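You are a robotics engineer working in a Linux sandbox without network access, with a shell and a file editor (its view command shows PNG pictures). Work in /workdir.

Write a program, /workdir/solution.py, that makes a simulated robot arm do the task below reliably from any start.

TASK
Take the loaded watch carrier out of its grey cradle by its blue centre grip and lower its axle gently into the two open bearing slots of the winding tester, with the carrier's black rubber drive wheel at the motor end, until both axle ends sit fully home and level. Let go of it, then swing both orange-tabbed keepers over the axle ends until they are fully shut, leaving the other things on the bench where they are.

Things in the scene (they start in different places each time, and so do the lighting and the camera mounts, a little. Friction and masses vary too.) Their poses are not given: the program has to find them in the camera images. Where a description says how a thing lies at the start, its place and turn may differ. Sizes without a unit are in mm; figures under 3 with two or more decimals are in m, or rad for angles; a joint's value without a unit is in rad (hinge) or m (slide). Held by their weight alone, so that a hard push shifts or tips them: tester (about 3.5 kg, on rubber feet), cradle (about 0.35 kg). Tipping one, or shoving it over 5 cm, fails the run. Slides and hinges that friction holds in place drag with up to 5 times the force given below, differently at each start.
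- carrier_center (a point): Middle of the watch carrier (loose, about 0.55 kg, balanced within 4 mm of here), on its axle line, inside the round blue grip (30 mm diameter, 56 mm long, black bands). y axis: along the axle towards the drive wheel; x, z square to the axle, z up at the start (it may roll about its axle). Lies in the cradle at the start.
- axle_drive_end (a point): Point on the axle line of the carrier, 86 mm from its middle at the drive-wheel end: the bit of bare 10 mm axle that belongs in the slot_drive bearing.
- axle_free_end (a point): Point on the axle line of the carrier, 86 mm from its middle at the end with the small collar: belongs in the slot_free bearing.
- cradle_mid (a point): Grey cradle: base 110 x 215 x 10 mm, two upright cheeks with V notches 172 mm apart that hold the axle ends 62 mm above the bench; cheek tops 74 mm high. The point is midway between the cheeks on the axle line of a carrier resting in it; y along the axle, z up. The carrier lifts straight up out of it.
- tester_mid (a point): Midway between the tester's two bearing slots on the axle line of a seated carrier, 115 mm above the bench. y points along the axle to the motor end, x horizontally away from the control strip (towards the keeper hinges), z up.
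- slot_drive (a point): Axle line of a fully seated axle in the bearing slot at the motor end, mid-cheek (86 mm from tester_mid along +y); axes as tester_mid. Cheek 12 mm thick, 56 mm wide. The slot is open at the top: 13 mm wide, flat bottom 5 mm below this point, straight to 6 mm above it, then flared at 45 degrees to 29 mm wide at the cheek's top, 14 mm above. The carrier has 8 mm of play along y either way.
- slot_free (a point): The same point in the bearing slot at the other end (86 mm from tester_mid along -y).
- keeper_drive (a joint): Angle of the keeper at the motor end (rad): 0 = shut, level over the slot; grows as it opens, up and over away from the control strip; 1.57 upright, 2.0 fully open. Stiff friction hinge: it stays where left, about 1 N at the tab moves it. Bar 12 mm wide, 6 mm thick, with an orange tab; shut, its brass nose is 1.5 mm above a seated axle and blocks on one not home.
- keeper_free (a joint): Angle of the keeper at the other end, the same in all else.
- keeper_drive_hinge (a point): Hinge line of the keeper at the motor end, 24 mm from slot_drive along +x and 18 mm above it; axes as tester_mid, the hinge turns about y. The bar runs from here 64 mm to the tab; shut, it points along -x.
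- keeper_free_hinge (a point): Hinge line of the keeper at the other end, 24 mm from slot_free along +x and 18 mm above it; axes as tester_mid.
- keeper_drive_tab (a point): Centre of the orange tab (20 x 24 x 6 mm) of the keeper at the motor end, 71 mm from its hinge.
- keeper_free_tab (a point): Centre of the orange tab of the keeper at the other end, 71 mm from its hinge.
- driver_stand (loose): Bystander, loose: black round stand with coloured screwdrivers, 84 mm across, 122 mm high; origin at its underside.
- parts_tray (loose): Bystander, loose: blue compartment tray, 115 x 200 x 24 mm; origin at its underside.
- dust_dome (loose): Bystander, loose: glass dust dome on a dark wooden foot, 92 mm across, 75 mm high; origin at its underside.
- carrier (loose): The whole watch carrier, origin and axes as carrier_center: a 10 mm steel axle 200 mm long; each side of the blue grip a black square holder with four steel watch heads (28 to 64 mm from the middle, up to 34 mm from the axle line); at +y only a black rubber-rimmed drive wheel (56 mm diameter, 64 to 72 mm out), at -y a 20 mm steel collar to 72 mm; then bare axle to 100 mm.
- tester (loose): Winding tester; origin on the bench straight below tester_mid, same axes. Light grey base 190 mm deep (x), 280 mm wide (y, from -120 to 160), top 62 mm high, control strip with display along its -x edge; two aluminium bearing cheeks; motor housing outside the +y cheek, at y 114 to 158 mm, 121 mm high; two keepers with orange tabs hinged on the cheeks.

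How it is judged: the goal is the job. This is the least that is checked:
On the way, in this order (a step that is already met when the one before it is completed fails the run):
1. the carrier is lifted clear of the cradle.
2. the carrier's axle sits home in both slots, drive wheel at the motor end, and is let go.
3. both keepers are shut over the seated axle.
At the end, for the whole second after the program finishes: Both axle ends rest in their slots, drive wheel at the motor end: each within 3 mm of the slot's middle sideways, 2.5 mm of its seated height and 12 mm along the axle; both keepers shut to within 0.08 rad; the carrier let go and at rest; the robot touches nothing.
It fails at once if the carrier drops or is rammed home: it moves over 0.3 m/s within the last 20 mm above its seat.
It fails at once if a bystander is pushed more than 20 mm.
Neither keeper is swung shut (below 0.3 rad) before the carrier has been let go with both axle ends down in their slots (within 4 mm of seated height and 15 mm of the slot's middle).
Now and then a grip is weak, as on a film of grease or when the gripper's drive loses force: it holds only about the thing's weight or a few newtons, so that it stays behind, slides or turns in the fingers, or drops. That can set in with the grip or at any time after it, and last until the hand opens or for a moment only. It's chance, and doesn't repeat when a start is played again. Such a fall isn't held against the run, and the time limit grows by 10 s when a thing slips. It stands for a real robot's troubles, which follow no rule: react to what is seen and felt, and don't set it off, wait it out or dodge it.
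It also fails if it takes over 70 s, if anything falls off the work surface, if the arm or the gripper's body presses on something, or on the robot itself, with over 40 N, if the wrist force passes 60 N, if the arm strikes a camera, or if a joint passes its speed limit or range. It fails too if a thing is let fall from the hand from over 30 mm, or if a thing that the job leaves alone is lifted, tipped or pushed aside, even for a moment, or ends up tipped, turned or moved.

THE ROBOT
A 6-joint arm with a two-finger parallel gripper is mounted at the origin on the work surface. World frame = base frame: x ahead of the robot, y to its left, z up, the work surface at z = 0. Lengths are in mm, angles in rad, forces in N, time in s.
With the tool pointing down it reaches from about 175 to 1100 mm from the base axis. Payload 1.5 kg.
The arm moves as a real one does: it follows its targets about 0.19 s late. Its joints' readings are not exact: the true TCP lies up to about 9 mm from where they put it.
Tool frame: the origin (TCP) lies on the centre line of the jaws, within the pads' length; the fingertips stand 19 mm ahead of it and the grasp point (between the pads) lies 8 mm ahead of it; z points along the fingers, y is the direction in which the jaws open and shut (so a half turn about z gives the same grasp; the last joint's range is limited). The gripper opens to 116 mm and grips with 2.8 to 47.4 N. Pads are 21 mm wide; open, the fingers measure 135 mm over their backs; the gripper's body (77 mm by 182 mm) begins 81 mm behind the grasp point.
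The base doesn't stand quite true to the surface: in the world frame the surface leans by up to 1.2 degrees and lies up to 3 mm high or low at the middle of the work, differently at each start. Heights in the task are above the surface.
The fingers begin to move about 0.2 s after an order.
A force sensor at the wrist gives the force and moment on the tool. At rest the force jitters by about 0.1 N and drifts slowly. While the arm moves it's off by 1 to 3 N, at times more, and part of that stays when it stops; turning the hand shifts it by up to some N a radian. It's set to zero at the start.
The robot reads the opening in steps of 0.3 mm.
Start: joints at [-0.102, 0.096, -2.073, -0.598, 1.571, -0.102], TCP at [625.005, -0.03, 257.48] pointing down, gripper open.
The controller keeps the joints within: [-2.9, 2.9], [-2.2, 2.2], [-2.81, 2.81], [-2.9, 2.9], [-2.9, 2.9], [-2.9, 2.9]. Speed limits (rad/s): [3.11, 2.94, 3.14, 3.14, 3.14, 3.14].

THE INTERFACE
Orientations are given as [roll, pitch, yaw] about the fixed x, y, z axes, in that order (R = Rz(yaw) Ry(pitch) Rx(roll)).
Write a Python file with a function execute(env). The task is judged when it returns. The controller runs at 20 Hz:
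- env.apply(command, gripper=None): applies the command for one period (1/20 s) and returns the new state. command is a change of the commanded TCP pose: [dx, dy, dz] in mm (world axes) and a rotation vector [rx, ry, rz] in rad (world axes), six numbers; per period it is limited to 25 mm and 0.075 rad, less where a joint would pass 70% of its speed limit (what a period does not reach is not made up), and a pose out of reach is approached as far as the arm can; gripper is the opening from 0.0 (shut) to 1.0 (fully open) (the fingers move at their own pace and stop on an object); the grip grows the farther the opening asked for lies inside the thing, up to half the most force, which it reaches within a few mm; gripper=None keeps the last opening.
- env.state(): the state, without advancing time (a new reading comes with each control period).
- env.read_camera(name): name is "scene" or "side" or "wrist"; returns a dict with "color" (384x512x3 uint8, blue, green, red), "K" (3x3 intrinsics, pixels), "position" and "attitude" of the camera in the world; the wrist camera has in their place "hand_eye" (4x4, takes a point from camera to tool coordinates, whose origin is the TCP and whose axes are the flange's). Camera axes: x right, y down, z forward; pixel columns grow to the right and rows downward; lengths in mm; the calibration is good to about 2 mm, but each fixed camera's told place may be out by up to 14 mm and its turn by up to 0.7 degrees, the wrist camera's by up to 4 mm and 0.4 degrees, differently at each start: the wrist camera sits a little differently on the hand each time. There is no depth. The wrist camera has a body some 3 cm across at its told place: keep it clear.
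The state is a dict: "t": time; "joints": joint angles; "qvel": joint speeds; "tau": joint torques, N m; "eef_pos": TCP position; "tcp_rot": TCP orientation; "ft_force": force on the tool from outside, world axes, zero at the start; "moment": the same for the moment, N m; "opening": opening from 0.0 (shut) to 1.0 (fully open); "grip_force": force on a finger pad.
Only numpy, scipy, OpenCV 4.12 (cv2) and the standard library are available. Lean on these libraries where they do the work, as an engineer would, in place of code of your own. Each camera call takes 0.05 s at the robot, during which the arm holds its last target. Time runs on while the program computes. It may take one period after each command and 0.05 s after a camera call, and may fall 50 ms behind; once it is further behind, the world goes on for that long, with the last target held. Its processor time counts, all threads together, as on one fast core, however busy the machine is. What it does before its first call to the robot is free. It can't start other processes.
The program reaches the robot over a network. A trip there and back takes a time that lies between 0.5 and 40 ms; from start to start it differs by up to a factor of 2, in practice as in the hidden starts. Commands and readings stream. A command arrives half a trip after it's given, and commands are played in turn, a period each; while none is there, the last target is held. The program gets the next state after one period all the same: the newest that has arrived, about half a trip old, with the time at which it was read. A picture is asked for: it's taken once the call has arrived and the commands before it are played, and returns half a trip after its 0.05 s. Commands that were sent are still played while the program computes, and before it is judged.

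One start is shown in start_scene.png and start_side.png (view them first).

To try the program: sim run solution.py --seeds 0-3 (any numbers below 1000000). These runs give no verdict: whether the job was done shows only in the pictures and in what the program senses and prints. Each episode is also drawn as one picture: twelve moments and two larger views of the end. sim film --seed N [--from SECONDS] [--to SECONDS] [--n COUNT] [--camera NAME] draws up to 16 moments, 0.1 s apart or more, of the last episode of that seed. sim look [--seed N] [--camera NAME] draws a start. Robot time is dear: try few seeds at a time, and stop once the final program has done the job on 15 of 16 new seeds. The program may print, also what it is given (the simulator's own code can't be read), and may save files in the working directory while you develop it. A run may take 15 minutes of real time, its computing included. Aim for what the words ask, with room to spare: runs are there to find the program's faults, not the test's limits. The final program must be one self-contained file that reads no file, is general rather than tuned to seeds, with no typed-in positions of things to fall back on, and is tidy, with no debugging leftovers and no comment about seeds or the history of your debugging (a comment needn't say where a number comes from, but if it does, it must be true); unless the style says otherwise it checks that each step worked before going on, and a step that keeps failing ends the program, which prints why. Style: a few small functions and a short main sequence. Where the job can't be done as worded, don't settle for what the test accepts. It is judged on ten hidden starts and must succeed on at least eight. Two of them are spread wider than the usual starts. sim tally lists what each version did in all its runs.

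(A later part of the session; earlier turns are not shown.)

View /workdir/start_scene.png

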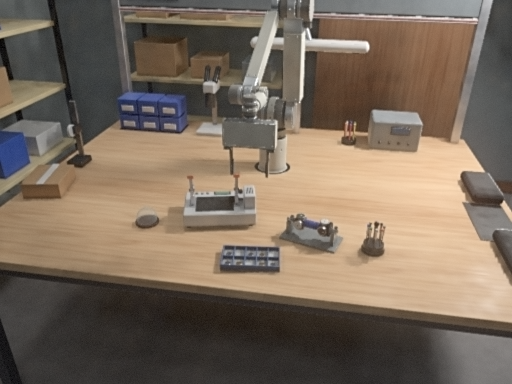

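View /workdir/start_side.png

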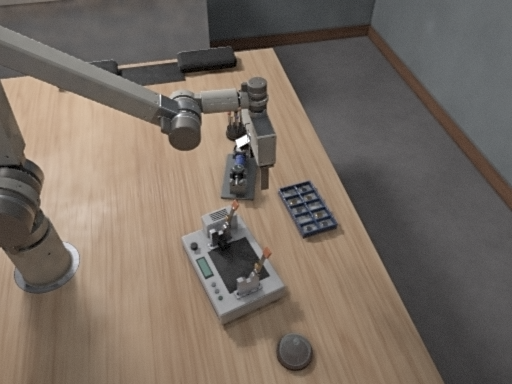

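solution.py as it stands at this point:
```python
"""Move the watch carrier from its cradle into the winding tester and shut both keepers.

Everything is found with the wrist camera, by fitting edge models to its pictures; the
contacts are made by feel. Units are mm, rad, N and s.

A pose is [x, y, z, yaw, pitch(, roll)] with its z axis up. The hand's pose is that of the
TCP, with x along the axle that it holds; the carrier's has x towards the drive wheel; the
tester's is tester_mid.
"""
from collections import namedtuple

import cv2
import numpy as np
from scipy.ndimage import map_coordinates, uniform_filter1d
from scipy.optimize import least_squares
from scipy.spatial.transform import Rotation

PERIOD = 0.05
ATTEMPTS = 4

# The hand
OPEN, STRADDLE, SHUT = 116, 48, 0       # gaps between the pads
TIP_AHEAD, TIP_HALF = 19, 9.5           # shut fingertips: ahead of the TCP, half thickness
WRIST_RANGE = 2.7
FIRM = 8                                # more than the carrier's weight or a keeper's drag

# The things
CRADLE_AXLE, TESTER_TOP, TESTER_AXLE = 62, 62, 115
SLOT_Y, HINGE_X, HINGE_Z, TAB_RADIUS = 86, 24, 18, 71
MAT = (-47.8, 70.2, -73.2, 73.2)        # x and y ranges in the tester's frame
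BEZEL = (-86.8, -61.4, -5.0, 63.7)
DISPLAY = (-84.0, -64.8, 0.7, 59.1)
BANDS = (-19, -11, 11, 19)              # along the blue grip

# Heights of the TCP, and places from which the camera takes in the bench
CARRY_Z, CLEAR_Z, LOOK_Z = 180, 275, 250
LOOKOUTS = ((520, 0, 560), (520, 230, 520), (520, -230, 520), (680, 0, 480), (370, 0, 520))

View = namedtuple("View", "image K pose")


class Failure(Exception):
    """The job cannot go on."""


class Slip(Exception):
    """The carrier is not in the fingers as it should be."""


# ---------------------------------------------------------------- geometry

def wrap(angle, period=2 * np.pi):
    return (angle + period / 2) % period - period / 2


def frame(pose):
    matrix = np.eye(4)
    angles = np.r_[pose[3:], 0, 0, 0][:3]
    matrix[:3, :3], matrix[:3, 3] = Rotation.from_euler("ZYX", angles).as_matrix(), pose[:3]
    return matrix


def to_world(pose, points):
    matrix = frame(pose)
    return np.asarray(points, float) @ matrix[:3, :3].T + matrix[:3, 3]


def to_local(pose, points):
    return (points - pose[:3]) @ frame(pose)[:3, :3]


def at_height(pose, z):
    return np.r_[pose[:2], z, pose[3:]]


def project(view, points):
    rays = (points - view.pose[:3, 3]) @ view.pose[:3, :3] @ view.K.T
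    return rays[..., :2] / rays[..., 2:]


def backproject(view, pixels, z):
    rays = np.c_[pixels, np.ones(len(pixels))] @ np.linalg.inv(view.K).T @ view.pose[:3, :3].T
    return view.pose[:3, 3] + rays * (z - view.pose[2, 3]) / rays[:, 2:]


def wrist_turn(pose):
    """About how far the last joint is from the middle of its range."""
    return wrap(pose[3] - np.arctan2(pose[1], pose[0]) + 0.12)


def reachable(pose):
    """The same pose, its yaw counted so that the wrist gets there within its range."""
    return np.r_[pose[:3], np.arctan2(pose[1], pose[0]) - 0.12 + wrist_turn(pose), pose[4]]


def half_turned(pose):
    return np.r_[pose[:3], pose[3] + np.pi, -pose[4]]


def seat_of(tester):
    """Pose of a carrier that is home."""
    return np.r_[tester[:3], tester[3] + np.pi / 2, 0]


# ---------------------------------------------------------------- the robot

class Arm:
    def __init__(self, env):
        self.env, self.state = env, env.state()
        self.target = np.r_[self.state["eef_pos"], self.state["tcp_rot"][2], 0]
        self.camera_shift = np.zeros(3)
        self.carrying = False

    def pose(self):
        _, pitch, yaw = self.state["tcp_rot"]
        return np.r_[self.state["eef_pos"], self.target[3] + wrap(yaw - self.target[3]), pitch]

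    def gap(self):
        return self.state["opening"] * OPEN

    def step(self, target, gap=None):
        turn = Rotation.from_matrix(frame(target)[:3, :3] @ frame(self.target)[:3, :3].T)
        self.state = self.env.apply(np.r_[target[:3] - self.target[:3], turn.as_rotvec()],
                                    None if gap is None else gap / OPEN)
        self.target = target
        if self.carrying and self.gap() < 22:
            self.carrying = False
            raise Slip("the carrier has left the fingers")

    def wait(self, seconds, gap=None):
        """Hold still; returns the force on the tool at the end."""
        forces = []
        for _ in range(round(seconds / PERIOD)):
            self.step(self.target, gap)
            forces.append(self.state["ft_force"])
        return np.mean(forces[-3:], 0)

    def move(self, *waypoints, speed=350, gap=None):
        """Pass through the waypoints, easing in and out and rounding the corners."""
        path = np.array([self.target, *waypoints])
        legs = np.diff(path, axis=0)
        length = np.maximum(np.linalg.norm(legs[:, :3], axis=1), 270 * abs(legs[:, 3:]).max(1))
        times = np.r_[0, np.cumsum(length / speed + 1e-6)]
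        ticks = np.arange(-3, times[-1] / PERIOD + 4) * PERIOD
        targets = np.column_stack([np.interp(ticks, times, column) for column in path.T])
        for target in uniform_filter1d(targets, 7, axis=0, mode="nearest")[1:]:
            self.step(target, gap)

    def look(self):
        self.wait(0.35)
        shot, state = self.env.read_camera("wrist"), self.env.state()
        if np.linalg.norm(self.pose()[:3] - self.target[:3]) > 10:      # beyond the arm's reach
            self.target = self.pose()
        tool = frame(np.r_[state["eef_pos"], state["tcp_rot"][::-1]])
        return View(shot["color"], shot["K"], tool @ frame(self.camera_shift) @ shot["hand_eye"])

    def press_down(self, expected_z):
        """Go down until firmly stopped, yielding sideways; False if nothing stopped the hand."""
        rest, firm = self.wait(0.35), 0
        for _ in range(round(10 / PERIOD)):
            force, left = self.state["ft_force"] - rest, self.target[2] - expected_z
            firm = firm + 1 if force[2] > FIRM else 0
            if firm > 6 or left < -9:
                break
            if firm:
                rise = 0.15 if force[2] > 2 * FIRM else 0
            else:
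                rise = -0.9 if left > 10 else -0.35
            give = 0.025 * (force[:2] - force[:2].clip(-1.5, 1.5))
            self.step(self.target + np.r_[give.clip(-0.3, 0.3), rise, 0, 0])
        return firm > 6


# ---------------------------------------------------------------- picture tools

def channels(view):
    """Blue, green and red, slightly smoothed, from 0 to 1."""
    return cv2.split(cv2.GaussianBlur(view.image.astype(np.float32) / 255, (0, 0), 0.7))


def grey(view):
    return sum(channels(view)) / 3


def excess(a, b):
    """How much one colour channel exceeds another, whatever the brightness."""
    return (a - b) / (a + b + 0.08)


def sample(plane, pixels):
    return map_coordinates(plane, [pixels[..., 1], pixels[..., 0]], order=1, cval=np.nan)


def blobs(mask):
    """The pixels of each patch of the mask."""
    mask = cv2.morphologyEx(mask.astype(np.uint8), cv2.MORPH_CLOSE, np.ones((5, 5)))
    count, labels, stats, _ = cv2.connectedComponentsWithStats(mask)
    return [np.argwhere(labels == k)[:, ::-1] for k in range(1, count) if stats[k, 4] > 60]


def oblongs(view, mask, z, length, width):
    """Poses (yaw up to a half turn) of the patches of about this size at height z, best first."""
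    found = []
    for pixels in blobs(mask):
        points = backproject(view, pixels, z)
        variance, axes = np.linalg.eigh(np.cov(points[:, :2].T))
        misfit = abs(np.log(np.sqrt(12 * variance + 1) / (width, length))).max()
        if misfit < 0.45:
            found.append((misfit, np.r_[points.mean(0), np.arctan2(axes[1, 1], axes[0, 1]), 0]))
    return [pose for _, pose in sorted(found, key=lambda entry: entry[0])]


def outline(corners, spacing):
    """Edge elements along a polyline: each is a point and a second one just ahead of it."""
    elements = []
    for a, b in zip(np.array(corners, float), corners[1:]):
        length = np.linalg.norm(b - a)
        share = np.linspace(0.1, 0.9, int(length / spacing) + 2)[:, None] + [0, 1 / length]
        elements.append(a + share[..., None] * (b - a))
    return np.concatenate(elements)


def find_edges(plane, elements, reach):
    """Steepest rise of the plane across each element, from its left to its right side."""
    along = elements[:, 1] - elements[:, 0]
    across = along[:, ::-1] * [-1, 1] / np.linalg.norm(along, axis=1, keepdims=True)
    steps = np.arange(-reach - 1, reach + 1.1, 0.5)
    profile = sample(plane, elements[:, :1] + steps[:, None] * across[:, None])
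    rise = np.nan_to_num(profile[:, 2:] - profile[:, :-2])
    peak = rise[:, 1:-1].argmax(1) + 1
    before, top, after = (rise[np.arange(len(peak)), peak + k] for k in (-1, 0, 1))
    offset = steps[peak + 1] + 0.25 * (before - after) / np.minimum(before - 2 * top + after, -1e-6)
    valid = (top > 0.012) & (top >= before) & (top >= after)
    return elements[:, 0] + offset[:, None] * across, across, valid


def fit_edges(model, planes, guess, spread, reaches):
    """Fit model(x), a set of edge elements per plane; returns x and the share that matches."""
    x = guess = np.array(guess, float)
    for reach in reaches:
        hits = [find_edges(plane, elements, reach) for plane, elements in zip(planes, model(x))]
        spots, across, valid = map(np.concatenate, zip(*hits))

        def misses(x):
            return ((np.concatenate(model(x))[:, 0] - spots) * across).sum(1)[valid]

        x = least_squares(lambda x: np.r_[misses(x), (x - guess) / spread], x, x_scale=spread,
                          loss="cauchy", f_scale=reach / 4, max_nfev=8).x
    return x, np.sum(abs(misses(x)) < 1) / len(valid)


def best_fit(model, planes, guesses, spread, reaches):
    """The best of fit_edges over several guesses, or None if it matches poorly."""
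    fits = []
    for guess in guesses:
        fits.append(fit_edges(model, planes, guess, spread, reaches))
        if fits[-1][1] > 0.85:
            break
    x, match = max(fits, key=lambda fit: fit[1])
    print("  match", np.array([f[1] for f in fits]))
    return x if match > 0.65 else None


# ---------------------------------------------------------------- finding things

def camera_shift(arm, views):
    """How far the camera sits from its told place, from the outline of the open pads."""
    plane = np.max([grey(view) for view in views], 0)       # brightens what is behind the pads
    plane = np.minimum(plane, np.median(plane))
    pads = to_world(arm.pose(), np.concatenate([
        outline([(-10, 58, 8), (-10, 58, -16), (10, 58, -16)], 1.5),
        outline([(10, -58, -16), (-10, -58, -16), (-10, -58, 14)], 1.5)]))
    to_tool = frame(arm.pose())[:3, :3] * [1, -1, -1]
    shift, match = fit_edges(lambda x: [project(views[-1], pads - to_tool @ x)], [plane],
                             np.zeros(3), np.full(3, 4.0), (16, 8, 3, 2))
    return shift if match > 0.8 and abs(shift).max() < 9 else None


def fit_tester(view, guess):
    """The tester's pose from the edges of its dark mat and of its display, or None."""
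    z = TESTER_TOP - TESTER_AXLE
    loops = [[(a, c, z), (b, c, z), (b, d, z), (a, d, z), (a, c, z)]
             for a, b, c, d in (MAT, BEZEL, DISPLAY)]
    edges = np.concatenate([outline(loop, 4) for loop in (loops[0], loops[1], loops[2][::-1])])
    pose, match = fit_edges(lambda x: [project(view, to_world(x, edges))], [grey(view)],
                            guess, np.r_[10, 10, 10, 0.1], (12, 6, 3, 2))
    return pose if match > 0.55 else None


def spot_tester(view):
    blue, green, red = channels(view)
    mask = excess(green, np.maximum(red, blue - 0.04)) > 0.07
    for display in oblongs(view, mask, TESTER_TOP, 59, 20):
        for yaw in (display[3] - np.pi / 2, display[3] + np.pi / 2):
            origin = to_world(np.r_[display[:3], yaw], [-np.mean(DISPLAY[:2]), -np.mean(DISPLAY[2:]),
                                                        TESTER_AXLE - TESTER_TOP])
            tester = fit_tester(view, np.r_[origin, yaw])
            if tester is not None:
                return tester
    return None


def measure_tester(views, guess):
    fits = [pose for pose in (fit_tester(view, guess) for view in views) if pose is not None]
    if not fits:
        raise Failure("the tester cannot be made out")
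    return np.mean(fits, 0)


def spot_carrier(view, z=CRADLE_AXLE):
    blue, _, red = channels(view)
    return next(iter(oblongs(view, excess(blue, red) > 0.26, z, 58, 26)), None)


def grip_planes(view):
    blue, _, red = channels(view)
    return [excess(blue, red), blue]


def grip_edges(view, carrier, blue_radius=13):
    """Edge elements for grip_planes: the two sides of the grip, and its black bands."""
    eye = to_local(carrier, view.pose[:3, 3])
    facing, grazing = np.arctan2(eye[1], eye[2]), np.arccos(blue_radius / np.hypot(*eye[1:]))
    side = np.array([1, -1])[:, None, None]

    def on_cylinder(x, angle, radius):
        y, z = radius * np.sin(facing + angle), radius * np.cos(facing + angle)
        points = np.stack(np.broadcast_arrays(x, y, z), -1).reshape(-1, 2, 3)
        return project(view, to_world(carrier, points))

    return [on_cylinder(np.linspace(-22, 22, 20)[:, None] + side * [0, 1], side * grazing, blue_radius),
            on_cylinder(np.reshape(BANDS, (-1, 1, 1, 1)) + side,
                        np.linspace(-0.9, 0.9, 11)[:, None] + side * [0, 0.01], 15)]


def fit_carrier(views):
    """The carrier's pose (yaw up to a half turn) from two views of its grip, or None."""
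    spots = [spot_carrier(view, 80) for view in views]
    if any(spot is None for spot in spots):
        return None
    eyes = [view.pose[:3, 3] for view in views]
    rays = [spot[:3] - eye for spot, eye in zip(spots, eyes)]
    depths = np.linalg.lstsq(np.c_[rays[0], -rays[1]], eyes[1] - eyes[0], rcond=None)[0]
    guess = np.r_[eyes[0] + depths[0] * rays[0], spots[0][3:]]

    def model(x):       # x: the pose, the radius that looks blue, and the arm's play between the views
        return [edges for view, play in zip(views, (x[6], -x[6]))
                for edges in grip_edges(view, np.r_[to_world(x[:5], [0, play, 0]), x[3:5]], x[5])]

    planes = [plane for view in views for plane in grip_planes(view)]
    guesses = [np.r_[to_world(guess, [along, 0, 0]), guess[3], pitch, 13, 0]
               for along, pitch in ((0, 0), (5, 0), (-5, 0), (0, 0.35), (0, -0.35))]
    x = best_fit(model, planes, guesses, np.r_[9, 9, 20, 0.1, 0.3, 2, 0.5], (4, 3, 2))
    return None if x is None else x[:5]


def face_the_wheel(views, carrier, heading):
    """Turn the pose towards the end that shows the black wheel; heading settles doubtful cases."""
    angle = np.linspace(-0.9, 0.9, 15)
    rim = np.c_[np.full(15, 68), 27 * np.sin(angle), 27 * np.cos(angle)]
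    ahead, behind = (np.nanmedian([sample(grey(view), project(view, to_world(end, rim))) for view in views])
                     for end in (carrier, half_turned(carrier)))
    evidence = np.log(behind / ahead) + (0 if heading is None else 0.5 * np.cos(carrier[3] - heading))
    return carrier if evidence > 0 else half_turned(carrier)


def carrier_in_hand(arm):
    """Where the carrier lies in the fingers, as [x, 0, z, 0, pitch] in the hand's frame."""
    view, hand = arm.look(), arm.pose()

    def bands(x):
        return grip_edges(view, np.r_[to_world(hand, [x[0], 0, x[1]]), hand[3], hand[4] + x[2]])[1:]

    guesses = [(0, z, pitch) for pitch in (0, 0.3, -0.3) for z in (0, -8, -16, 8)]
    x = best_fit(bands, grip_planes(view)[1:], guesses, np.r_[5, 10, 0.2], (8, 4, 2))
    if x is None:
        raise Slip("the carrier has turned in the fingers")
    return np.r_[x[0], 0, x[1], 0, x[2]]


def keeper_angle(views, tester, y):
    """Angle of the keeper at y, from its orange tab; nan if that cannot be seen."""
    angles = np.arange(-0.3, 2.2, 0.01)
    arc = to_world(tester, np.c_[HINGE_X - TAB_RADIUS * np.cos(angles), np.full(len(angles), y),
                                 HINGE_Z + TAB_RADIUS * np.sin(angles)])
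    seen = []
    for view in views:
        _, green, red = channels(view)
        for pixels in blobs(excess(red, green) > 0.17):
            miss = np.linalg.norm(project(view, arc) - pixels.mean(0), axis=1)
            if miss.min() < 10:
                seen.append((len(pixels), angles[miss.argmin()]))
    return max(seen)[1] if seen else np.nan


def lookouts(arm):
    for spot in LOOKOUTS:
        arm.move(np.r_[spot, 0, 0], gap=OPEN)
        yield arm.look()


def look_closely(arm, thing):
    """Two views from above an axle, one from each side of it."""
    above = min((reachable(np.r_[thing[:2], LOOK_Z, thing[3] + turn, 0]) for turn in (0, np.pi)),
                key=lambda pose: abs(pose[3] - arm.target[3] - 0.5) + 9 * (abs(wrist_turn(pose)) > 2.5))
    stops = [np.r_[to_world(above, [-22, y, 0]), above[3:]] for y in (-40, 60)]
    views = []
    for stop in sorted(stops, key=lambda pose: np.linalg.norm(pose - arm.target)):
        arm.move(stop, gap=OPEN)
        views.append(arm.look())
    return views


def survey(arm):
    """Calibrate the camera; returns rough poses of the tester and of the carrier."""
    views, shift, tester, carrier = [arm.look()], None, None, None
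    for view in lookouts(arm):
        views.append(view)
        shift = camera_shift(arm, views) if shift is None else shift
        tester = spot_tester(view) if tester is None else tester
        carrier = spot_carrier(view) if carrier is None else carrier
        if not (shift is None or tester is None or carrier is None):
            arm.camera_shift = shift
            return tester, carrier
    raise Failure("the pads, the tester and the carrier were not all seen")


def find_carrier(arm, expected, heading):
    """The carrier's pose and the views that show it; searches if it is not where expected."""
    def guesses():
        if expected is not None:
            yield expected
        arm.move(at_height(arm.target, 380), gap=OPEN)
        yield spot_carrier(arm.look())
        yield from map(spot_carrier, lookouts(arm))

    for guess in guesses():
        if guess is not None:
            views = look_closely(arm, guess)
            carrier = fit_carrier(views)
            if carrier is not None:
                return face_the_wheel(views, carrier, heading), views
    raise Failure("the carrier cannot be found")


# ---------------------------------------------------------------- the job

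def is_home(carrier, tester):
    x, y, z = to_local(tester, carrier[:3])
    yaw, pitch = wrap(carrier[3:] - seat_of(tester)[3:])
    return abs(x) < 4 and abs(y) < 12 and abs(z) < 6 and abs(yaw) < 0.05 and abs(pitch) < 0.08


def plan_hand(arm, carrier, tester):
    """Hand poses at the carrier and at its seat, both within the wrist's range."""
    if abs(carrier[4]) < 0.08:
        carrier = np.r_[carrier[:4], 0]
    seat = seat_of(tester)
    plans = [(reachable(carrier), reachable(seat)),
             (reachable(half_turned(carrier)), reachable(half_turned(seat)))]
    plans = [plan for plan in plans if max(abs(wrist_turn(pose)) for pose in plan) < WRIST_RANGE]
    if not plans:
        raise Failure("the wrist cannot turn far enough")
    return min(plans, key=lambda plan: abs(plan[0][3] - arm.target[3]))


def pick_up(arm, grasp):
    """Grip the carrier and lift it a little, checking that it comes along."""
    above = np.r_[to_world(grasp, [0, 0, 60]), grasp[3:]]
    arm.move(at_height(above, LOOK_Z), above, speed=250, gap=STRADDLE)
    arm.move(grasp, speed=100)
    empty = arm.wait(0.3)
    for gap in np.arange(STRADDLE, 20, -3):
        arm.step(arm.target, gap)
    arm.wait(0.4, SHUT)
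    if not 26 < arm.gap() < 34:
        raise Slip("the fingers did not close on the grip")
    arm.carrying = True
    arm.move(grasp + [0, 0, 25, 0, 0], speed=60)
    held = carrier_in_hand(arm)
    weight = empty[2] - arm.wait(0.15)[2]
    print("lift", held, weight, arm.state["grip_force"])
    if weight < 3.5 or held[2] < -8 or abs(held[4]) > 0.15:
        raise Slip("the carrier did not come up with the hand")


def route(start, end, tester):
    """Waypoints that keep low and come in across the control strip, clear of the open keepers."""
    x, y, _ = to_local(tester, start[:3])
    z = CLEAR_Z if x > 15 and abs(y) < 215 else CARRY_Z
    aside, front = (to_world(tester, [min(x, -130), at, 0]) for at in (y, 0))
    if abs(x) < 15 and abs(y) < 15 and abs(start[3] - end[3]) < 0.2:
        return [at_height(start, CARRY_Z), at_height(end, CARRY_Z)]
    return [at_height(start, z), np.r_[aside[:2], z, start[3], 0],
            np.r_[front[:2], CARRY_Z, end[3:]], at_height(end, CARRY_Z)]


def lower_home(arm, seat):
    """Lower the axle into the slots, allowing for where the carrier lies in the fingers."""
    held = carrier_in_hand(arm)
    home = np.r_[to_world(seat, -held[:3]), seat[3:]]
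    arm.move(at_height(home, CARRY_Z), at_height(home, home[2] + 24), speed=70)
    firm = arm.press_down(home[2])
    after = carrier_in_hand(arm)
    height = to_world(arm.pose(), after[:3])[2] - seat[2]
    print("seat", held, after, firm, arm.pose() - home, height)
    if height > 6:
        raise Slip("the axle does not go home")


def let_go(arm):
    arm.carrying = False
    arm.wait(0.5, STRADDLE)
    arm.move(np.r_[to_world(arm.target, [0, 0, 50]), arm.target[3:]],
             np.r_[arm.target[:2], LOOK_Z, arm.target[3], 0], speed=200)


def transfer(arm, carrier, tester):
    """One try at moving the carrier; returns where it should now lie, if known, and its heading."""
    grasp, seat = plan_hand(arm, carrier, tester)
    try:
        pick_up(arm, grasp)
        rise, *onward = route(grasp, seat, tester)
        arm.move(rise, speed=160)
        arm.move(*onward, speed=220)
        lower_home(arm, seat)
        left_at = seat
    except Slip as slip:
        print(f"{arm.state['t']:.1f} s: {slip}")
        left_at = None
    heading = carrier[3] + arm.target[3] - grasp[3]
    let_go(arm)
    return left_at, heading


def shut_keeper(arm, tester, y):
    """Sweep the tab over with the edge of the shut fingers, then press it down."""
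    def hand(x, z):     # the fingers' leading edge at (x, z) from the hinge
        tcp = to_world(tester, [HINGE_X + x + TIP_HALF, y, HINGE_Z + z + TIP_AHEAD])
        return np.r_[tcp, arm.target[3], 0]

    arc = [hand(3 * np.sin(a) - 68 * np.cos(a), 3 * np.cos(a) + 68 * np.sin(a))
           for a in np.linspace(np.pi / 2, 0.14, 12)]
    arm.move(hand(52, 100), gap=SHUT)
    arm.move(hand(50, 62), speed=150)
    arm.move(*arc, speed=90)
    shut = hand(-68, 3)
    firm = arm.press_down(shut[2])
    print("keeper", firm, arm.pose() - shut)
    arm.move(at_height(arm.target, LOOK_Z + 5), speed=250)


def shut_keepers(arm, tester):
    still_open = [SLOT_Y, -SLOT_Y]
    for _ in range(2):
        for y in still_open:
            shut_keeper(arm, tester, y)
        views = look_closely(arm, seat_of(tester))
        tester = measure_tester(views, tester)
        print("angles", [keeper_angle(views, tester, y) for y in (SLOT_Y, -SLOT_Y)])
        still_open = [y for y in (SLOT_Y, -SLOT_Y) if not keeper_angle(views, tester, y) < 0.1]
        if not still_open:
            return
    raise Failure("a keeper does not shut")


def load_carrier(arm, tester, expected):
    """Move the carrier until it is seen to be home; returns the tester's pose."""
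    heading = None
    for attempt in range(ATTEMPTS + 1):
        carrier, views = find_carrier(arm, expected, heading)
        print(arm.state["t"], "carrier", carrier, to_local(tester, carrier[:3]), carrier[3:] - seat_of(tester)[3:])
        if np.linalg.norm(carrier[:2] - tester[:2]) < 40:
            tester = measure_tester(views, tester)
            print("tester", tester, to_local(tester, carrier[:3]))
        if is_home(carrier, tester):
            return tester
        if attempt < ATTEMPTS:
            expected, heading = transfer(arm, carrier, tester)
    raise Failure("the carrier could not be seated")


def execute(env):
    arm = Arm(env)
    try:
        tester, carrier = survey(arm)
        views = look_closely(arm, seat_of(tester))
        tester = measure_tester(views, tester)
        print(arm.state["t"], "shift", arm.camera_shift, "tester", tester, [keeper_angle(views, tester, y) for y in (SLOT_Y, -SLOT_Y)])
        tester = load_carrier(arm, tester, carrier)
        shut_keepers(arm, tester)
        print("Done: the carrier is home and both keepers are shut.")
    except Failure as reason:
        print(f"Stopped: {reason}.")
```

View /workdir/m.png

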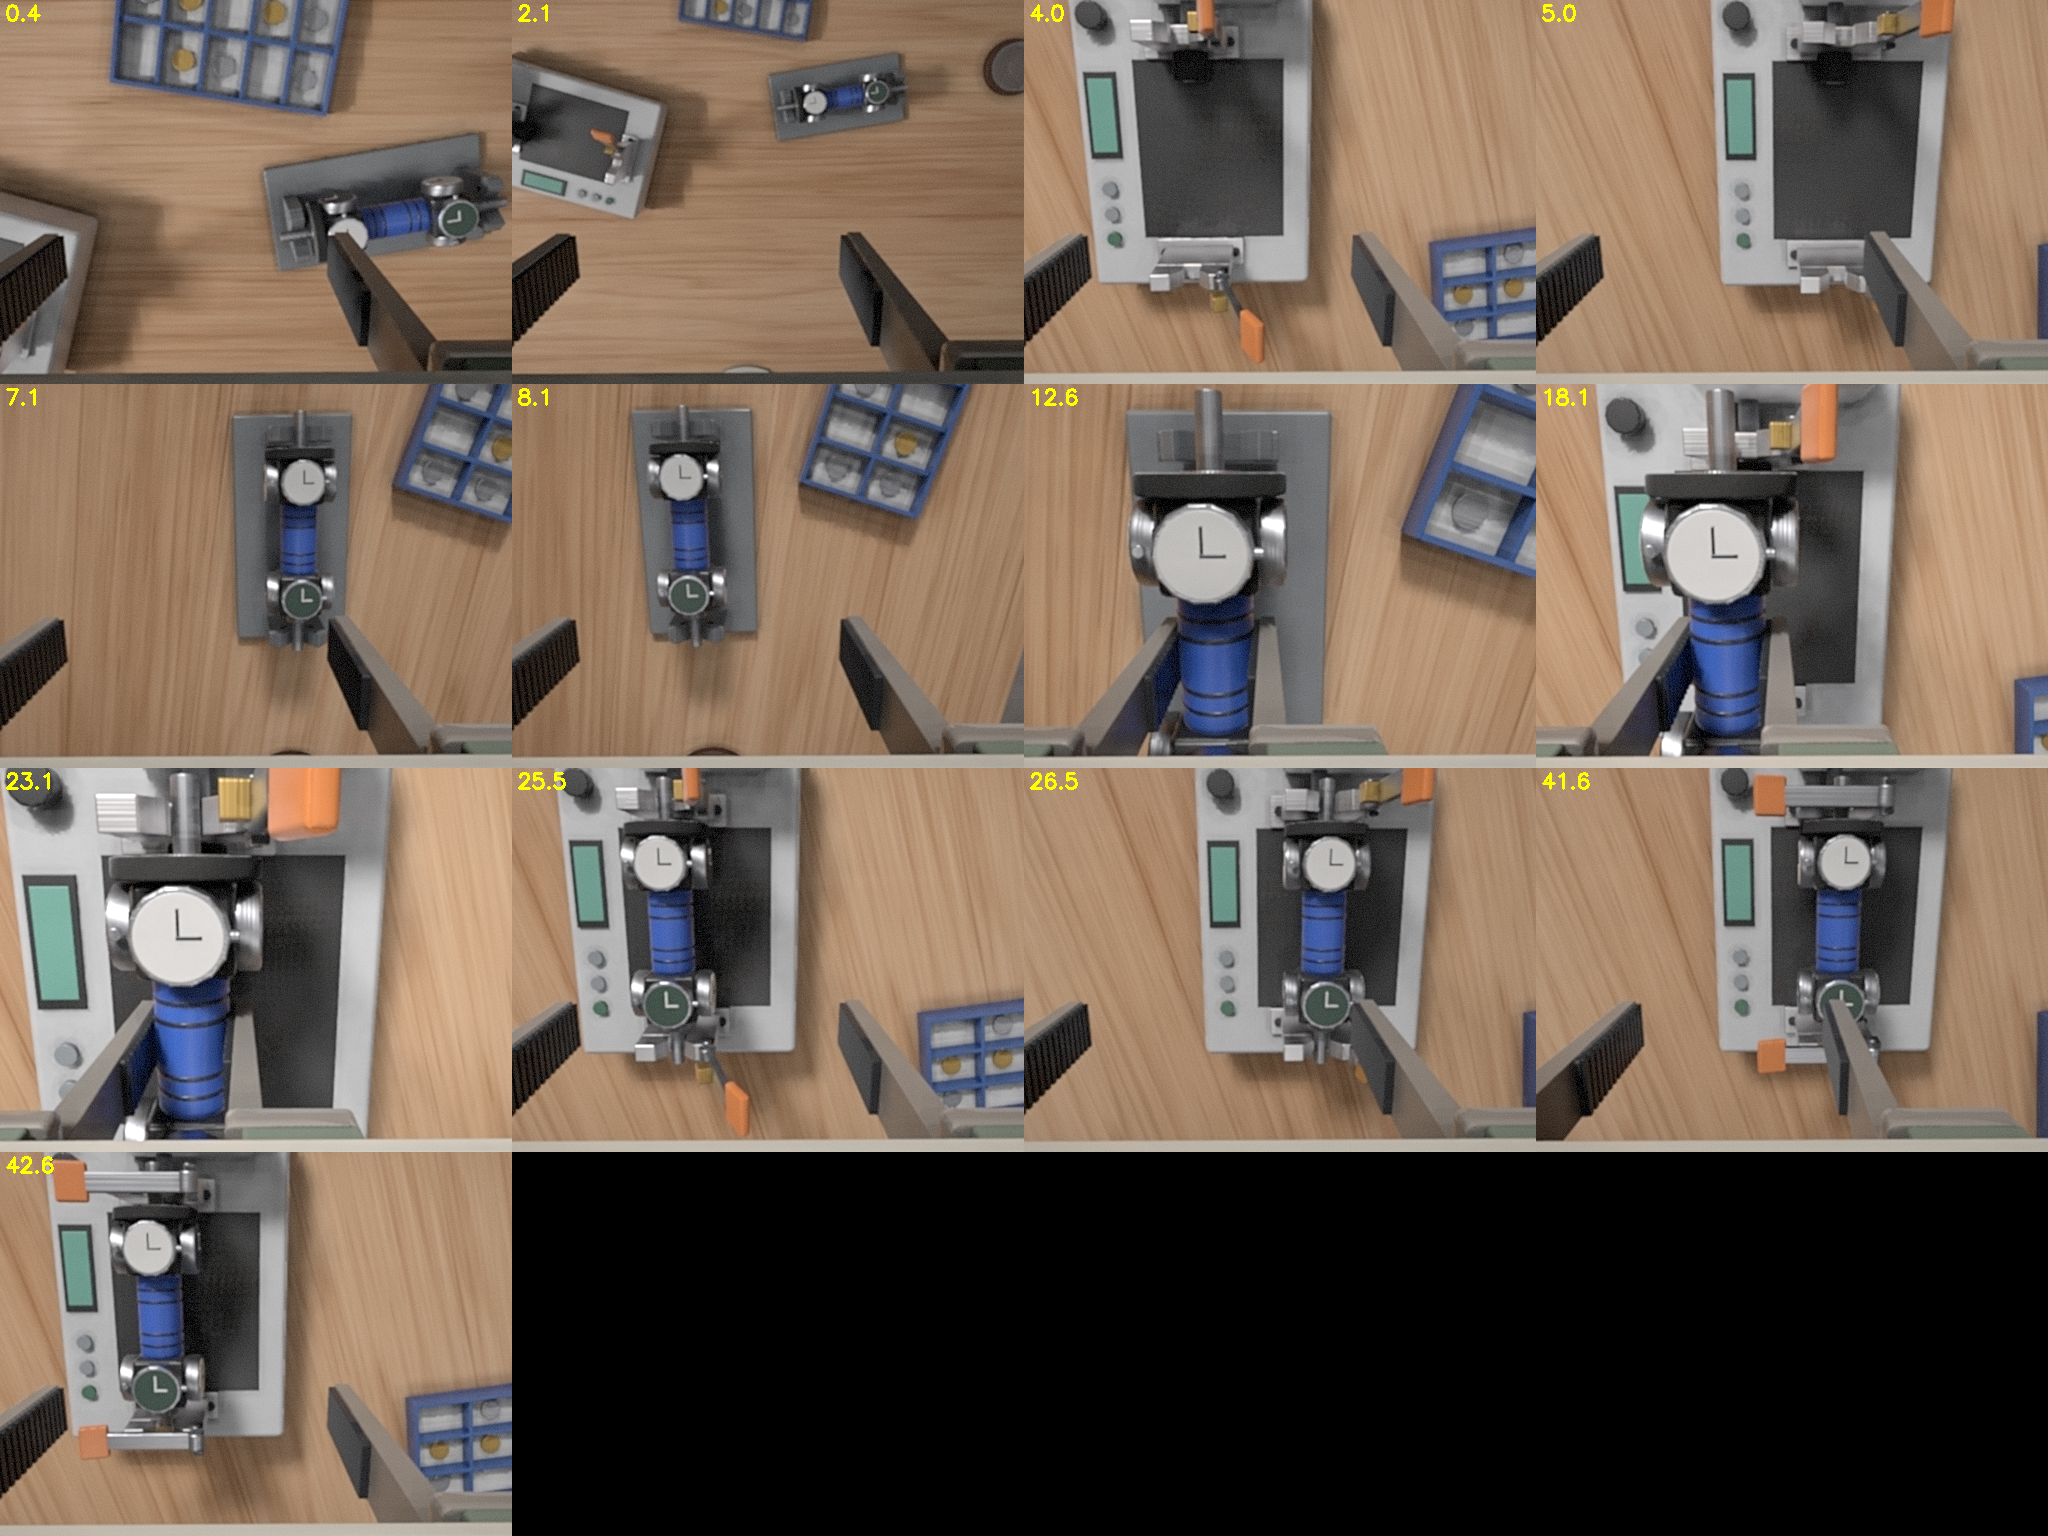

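```bash
cd /workdir; python3 - <<'E'
s=open('solution.py').read()
def rep(a,b):
    global s
    assert s.count(a)==1,a
    s=s.replace(a,b)
def between(a,b,new):
    global s
    i=s.index(a);j=s.index(b,i);s=s[:i]+new+s[j:]
rep('(-47.8, 70.2, -73.2, 73.2)','(-48.2, 70.8, -73.9, 73.9)')
rep('(-86.8, -61.4, -5.0, 63.7)','(-87.6, -62.0, -5.0, 64.3)')
rep('(-84.0, -64.8, 0.7, 59.1)','(-84.8, -65.4, 0.7, 59.6)')
rep('rise = -0.9 if left > 10 else -0.35','rise = -np.interp(left, (3, 14), (0.25, 1.0))')
rep(' - arm.target[3] - 0.5)',' - arm.target[3])')
rep('[-22, y, 0]','[-15, y, 0]')
rep('''    if x is None:
        raise Slip("the carrier has turned in the fingers")
    return np.r_[x[0], 0, x[1], 0, x[2]]''','''    return None if x is None else np.r_[x[0], 0, x[1], 0, x[2]]''')
rep('''in the hand's frame."""''','''in the hand's frame, or None."""''')
between('    for guess in guesses():','# ------','''    for guess in guesses():
        for _ in range(2):          # a second look, centred, if it lies well off the guess
            if guess is None:
                break
            views = look_closely(arm, guess)
            carrier = fit_carrier(views)
            if carrier is not None and (np.linalg.norm(carrier[:2] - guess[:2]) < 40
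                                        and abs(wrap(carrier[3] - guess[3], np.pi)) < 0.5):
                return face_the_wheel(views, carrier, heading), views
            guess = carrier
    raise Failure("the carrier cannot be found")


''')
between('def pick_up','def shut_keeper(','''def pick_up(arm, grasp):
    """Grip the carrier and lift it a little, checking that it comes along."""
    above = np.r_[to_world(grasp, [0, 0, 50]), grasp[3:]]
    arm.move(at_height(above, LOOK_Z), above, speed=250, gap=STRADDLE)
    arm.move(grasp, speed=100)
    arm.wait(0.1)
    for gap in np.arange(STRADDLE, 20, -3):
        arm.step(arm.target, gap)
    arm.wait(0.35, SHUT)
    if not 26 < arm.gap() < 34:
        raise Slip("the fingers did not close on the grip")
    arm.carrying = True
    arm.move(grasp + [0, 0, 25, 0, 0], speed=60)
    held = carrier_in_hand(arm)
    print("lift", held, arm.state["grip_force"])
    if held is None or held[2] < -7 or abs(held[4]) > 0.15:
        arm.press_down(grasp[2])
        raise Slip("the carrier slid in the fingers and was put back")


def route(start, end, tester):
    """Waypoints that keep low and come in across the control strip, clear of the open keepers."""
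    x, y, _ = to_local(tester, start[:3])
    if x < 15 and abs(y) < 15 and abs(start[3] - end[3]) < 0.2:
        return [at_height(start, CARRY_Z), at_height(end, CARRY_Z)]
    z = CLEAR_Z if x > -40 and abs(y) < 215 else CARRY_Z
    aside, front = (to_world(tester, [min(x, -130), at, 0]) for at in (y, 0))
    return [at_height(start, z), np.r_[aside[:2], z, start[3], 0],
            np.r_[front[:2], CARRY_Z, end[3:]], at_height(end, CARRY_Z)]


def lower_home(arm, seat):
    """Lower the axle into the slots, allowing for where the carrier lies in the fingers."""
    held = carrier_in_hand(arm)
    if held is None:
        home, margin = seat, CARRY_Z - seat[2]
    else:
        home, margin = np.r_[to_world(seat, -held[:3]), seat[3:]], 22 + 100 * abs(held[4])
    arm.move(at_height(home, CARRY_Z), at_height(home, min(home[2] + margin, CARRY_Z)), speed=70)
    firm = arm.press_down(home[2])
    after = carrier_in_hand(arm)
    height = arm.pose()[2] + (0 if after is None else after[2]) - seat[2]
    print("seat", held, after, firm, arm.pose() - home, height)
    if height > 7:
        arm.move(at_height(seat, CARRY_Z), speed=70)
    return height <= 7


def let_go(arm):
    arm.carrying = False
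    arm.wait(0.45, STRADDLE)
    arm.move(np.r_[to_world(arm.target, [0, 0, 50]), arm.target[3:]],
             np.r_[arm.target[:2], LOOK_Z, arm.target[3], 0], speed=200)


def transfer(arm, carrier, tester):
    """One try at moving the carrier; returns roughly where it was left."""
    grasp, seat = plan_hand(arm, carrier, tester)
    waypoints = route(grasp, seat, tester)
    try:
        pick_up(arm, grasp)
        arm.move(waypoints[0], speed=160)
        arm.move(*waypoints[1:], speed=220)
        if not (lower_home(arm, seat) or lower_home(arm, seat)):
            arm.move(*waypoints[::-1], speed=220)
            arm.move(grasp + [0, 0, 35, 0, 0], speed=160)
            arm.press_down(grasp[2])
            raise Slip("the axle would not go home and the carrier was put back")
    except Slip as slip:
        print(f"{arm.state['t']:.1f} s: {slip}; looking for it again.")
    hand = arm.pose()
    let_go(arm)
    return np.r_[hand[:3], carrier[3] + hand[3] - grasp[3], 0]


''')
rep('''        if expected is not None:
            yield expected
''','''        yield expected
''')
rep('''            expected, heading = transfer(arm, carrier, tester)
''','''            expected = transfer(arm, carrier, tester)
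            heading = expected[3]
''')
rep('0.14, 12)','0.12, 12)')
open('solution.py','w').write(s)
E
cat solution.py rec.py > dev.py; sim run dev.py --seeds 2-7 | sed 's/np.float64//g; s/0000000000[0-9]*//g; s/9999999999[0-9]*//g' | grep -v drawn
```

```text
seed 2: ran (41.88 s, 0.5 s of it while the program computed)
  peaks (forces smoothed over 0.04 s; joint_speed as a share of its limit): {'wrist_N': 21.47, 'joint_speed': 0.34}
  printed:
    4.8917 shift [ 2.88  -0.816 -2.185] tester [534.664 148.696 112.518  -0.245] [(1.9), (1.81)]
      match [0.926]
    7.5667 carrier [ 613.395 -125.931   57.16     1.252   -0.034] [ 142.993 -247.328  -55.358] [-0.074 -0.034]
      match [0.898]
    lift [ 0.237  0.    -3.86   0.    -0.032] 23.6983260512352
      match [0.898]
      match [0.932]
    seat [-1.539  0.    -6.701  0.     0.008] [-0.612  0.    -5.032  0.    -0.009] True [ 1.954  0.197 -2.012  0.    -0.002] -0.3428451190414279
      match [0.918]
    24.6583 carrier [536.315 150.156 113.41    1.327  -0.028] [1.248 1.817 0.892] [ 0.001 -0.028]
    tester [534.963 148.782 112.95   -0.246] [0.976 1.662 0.459]
    keeper True [ 1.416 -0.019 -0.901  0.001 -0.001]
    keeper True [ 1.462 -0.298 -2.959 -0.    -0.   ]
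    angles [(-0.01), (0.04)]
    Done: the carrier is home and both keepers are shut.
    d/r_21272.pkl
seed 3: ran (50.78 s, 0.62 s of it while the program computed)
  peaks (forces smoothed over 0.04 s; joint_speed as a share of its limit): {'wrist_N': 21.63, 'joint_speed': 0.35}
  printed:
    5.075 shift [-0.14  -0.443  1.196] tester [ 569.76  -147.06   106.906    0.05 ] [(1.82), (1.85)]
      match [0.887]
    7.95 carrier [546.481 220.917  55.6     1.335  -0.006] [ -5.015 368.678 -51.306] [-0.285 -0.006]
      match [0.909]
    lift [ 0.252  0.    -0.83   0.    -0.009] 23.700348436832428
      match [0.898]
      match [0.932]
    seat [ 2.131  0.     2.075  0.    -0.044] [ 0.611  0.    -0.108  0.    -0.008] True [ 0.203 -0.071  2.722 -0.    -0.002] 0.538754123966541
      match [0.898]
    24.3667 carrier [ 569.333 -144.121  106.373    1.615   -0.014] [-0.281  2.956 -0.532] [-0.005 -0.014]
    tester [ 570.028 -147.431  107.249    0.051] [-0.526  3.341 -0.875]
    keeper True [ 1.443 -0.107 -2.084  0.    -0.001]
    keeper True [ 1.478 -0.172 -3.119 -0.    -0.001]
    angles [(-0.02), (0.12)]
    keeper True [ 1.481 -0.274 -3.09  -0.    -0.002]
    angles [(-0.02), (2.7755575615628914e-16)]
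    Done: the carrier is home and both keepers are shut.
    d/r_42854.pkl
seed 4: ran (42.06 s, 0.53 s of it while the program computed)
  peaks (forces smoothed over 0.04 s; joint_speed as a share of its limit): {'wrist_N': 22.96, 'joint_speed': 0.33}
  printed:
    5.0167 shift [-0.789 -0.456 -3.277] tester [485.342 286.187 114.081  -0.247] [(1.95), nan]
      match [0.938]
    7.9833 carrier [555.506 -81.777  61.674   1.346   0.017] [ 157.991 -339.646  -52.407] [0.022 0.017]
      match [0.886]
    lift [ 1.179  0.     0.614  0.    -0.027] 23.69923710823059
      match [0.886]
      match [0.898]
    seat [ 0.726  0.    -0.254  0.    -0.013] [ 0.823  0.     0.16   0.    -0.008] True [ 2.437  0.638  0.678 -0.    -0.004] 1.0919142509468145
      match [0.914]
    25.125 carrier [486.047 285.594 113.773   1.324   0.009] [ 0.829 -0.402 -0.307] [0.    0.009]
    tester [485.516 286.315 114.126  -0.246] [ 0.691 -0.57  -0.353]
    keeper True [ 1.956  0.059 -0.876  0.001 -0.001]
    keeper True [ 1.969 -0.095  0.528  0.    -0.002]
    angles [(0.03), (0.03)]
    Done: the carrier is home and both keepers are shut.
    d/r_89449.pkl
seed 5: ran (43.76 s, 1.07 s of it while the program computed)
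  peaks (forces smoothed over 0.04 s; joint_speed as a share of its limit): {'wrist_N': 23.16, 'joint_speed': 0.52}
  printed:
    5.1167 shift [-2.968 -1.244 -2.66 ] tester [ 445.37  -272.958  106.147   -0.129] [nan, (1.99)]
      match [0.691 0.48  0.508 0.703 0.523]
    8.2417 carrier [461.866 160.307  59.443   1.268   0.008] [-39.412 431.783 -46.704] [-0.174  0.008]
      match [0.864]
    lift [ 0.149  0.    -0.956  0.    -0.002] 23.661275804042816
      match [0.898]
      match [0.955]
    seat [-1.313  0.    -3.223  0.     0.028] [ 0.332  0.    -0.62   0.    -0.024] True [ 1.505 -0.884 -3.976  0.     0.002] -1.3725586232592093
      match [0.887]
    26.5583 carrier [ 446.598 -271.753  105.169    1.424   -0.019] [ 1.063  1.352 -0.978] [-0.018 -0.019]
    tester [ 445.364 -273.415  106.272   -0.131] [ 1.006  1.808 -1.103]
    keeper True [ 1.317 -0.334 -0.167  0.     0.001]
    keeper True [ 1.242 -0.421 -3.119 -0.001  0.001]
    angles [(0.04), (0.04)]
    Done: the carrier is home and both keepers are shut.
    d/r_89669.pkl
seed 6: ran (41.66 s, 0.44 s of it while the program computed)
  peaks (forces smoothed over 0.04 s; joint_speed as a share of its limit): {'wrist_N': 21.69, 'joint_speed': 0.33}
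  printed:
    5.025 shift [ 0.314 -1.464  2.156] tester [505.822 183.209 115.715  -0.072] [(2.04), (2.)]
      match [0.984]
    7.9917 carrier [ 500.78  -197.551   61.551    1.454   -0.002] [  22.529 -380.126  -54.164] [-0.044 -0.002]
      match [0.909]
    lift [ 1.058  0.    -0.053  0.    -0.036] 23.69897335767746
      match [0.92]
      match [0.932]
    seat [-0.409  0.    -2.236  0.     0.004] [ 1.067  0.     0.108  0.    -0.028] True [ 2.115  0.213 -1.477 -0.    -0.002] 0.8677131862634297
      match [0.984]
    24.95 carrier [506.573 183.431 114.553   1.497  -0.006] [ 0.733  0.277 -1.162] [-0.001 -0.006]
    tester [505.979 183.421 115.918  -0.071] [ 0.592  0.052 -1.365]
    keeper True [ 1.645  0.135 -0.286  0.    -0.001]
    keeper True [ 1.649 -0.087 -0.579  0.    -0.   ]
    angles [(0.01), (0.03)]
    Done: the carrier is home and both keepers are shut.
    d/r_73289.pkl
seed 7: ran (54.73 s, 1.43 s of it while the program computed)
  peaks (forces smoothed over 0.04 s; joint_speed as a share of its limit): {'wrist_N': 22.53, 'joint_speed': 0.53}
  printed:
    4.9667 shift [0.421 0.39  0.425] tester [ 548.851 -232.595  107.345   -0.158] [(1.79), nan]
      match [0.941]
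    7.8583 carrier [460.565  88.519  60.022   1.794  -0.017] [-137.809  303.179  -47.324] [ 0.382 -0.017]
      match [0.932]
    lift [ 3.174  0.     1.911  0.    -0.062] 23.69761437177658
      match [0.92]
      match [0.966]
    seat [ 2.102  0.    -0.236  0.    -0.032] [ 3.62   0.     2.813  0.    -0.08 ] True [ 1.667 -0.707  0.933 -0.     0.002] 3.981437033244589
      match [0.734 0.723 0.57  0.727 0.566]
    23.8667 carrier [ 548.659 -233.253  111.131    1.379   -0.086] [-0.086 -0.68   3.785] [-0.033 -0.086]
    tester [ 548.832 -232.877  107.941   -0.16 ] [-0.111 -0.398  3.189]
      match [0.932]
    lift [ 1.471  0.    -0.561  0.    -0.004] 23.482217425480485
      match [0.943]
      match [0.864]
    seat [ 2.295  0.     0.913  0.    -0.024] [ 1.38   0.    -1.289  0.    -0.073] True [ 1.583 -0.664  4.998  0.     0.001] 2.7955026194965455
      match [0.719 0.727 0.582 0.727 0.516]
    37.0167 carrier [ 548.312 -236.596  108.771    1.385   -0.027] [ 0.077 -3.754  0.829] [-0.026 -0.027]
    tester [ 548.847 -232.729  107.905   -0.159] [ 0.084 -3.903  0.866]
    keeper True [ 1.393 -0.294  0.111 -0.     0.001]
    keeper True [ 1.289 -0.492 -3.147 -0.     0.001]
    angles [(-0.00), (0.04)]
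    Done: the carrier is home and both keepers are shut.
    d/r_89976.pkl
6 run
```

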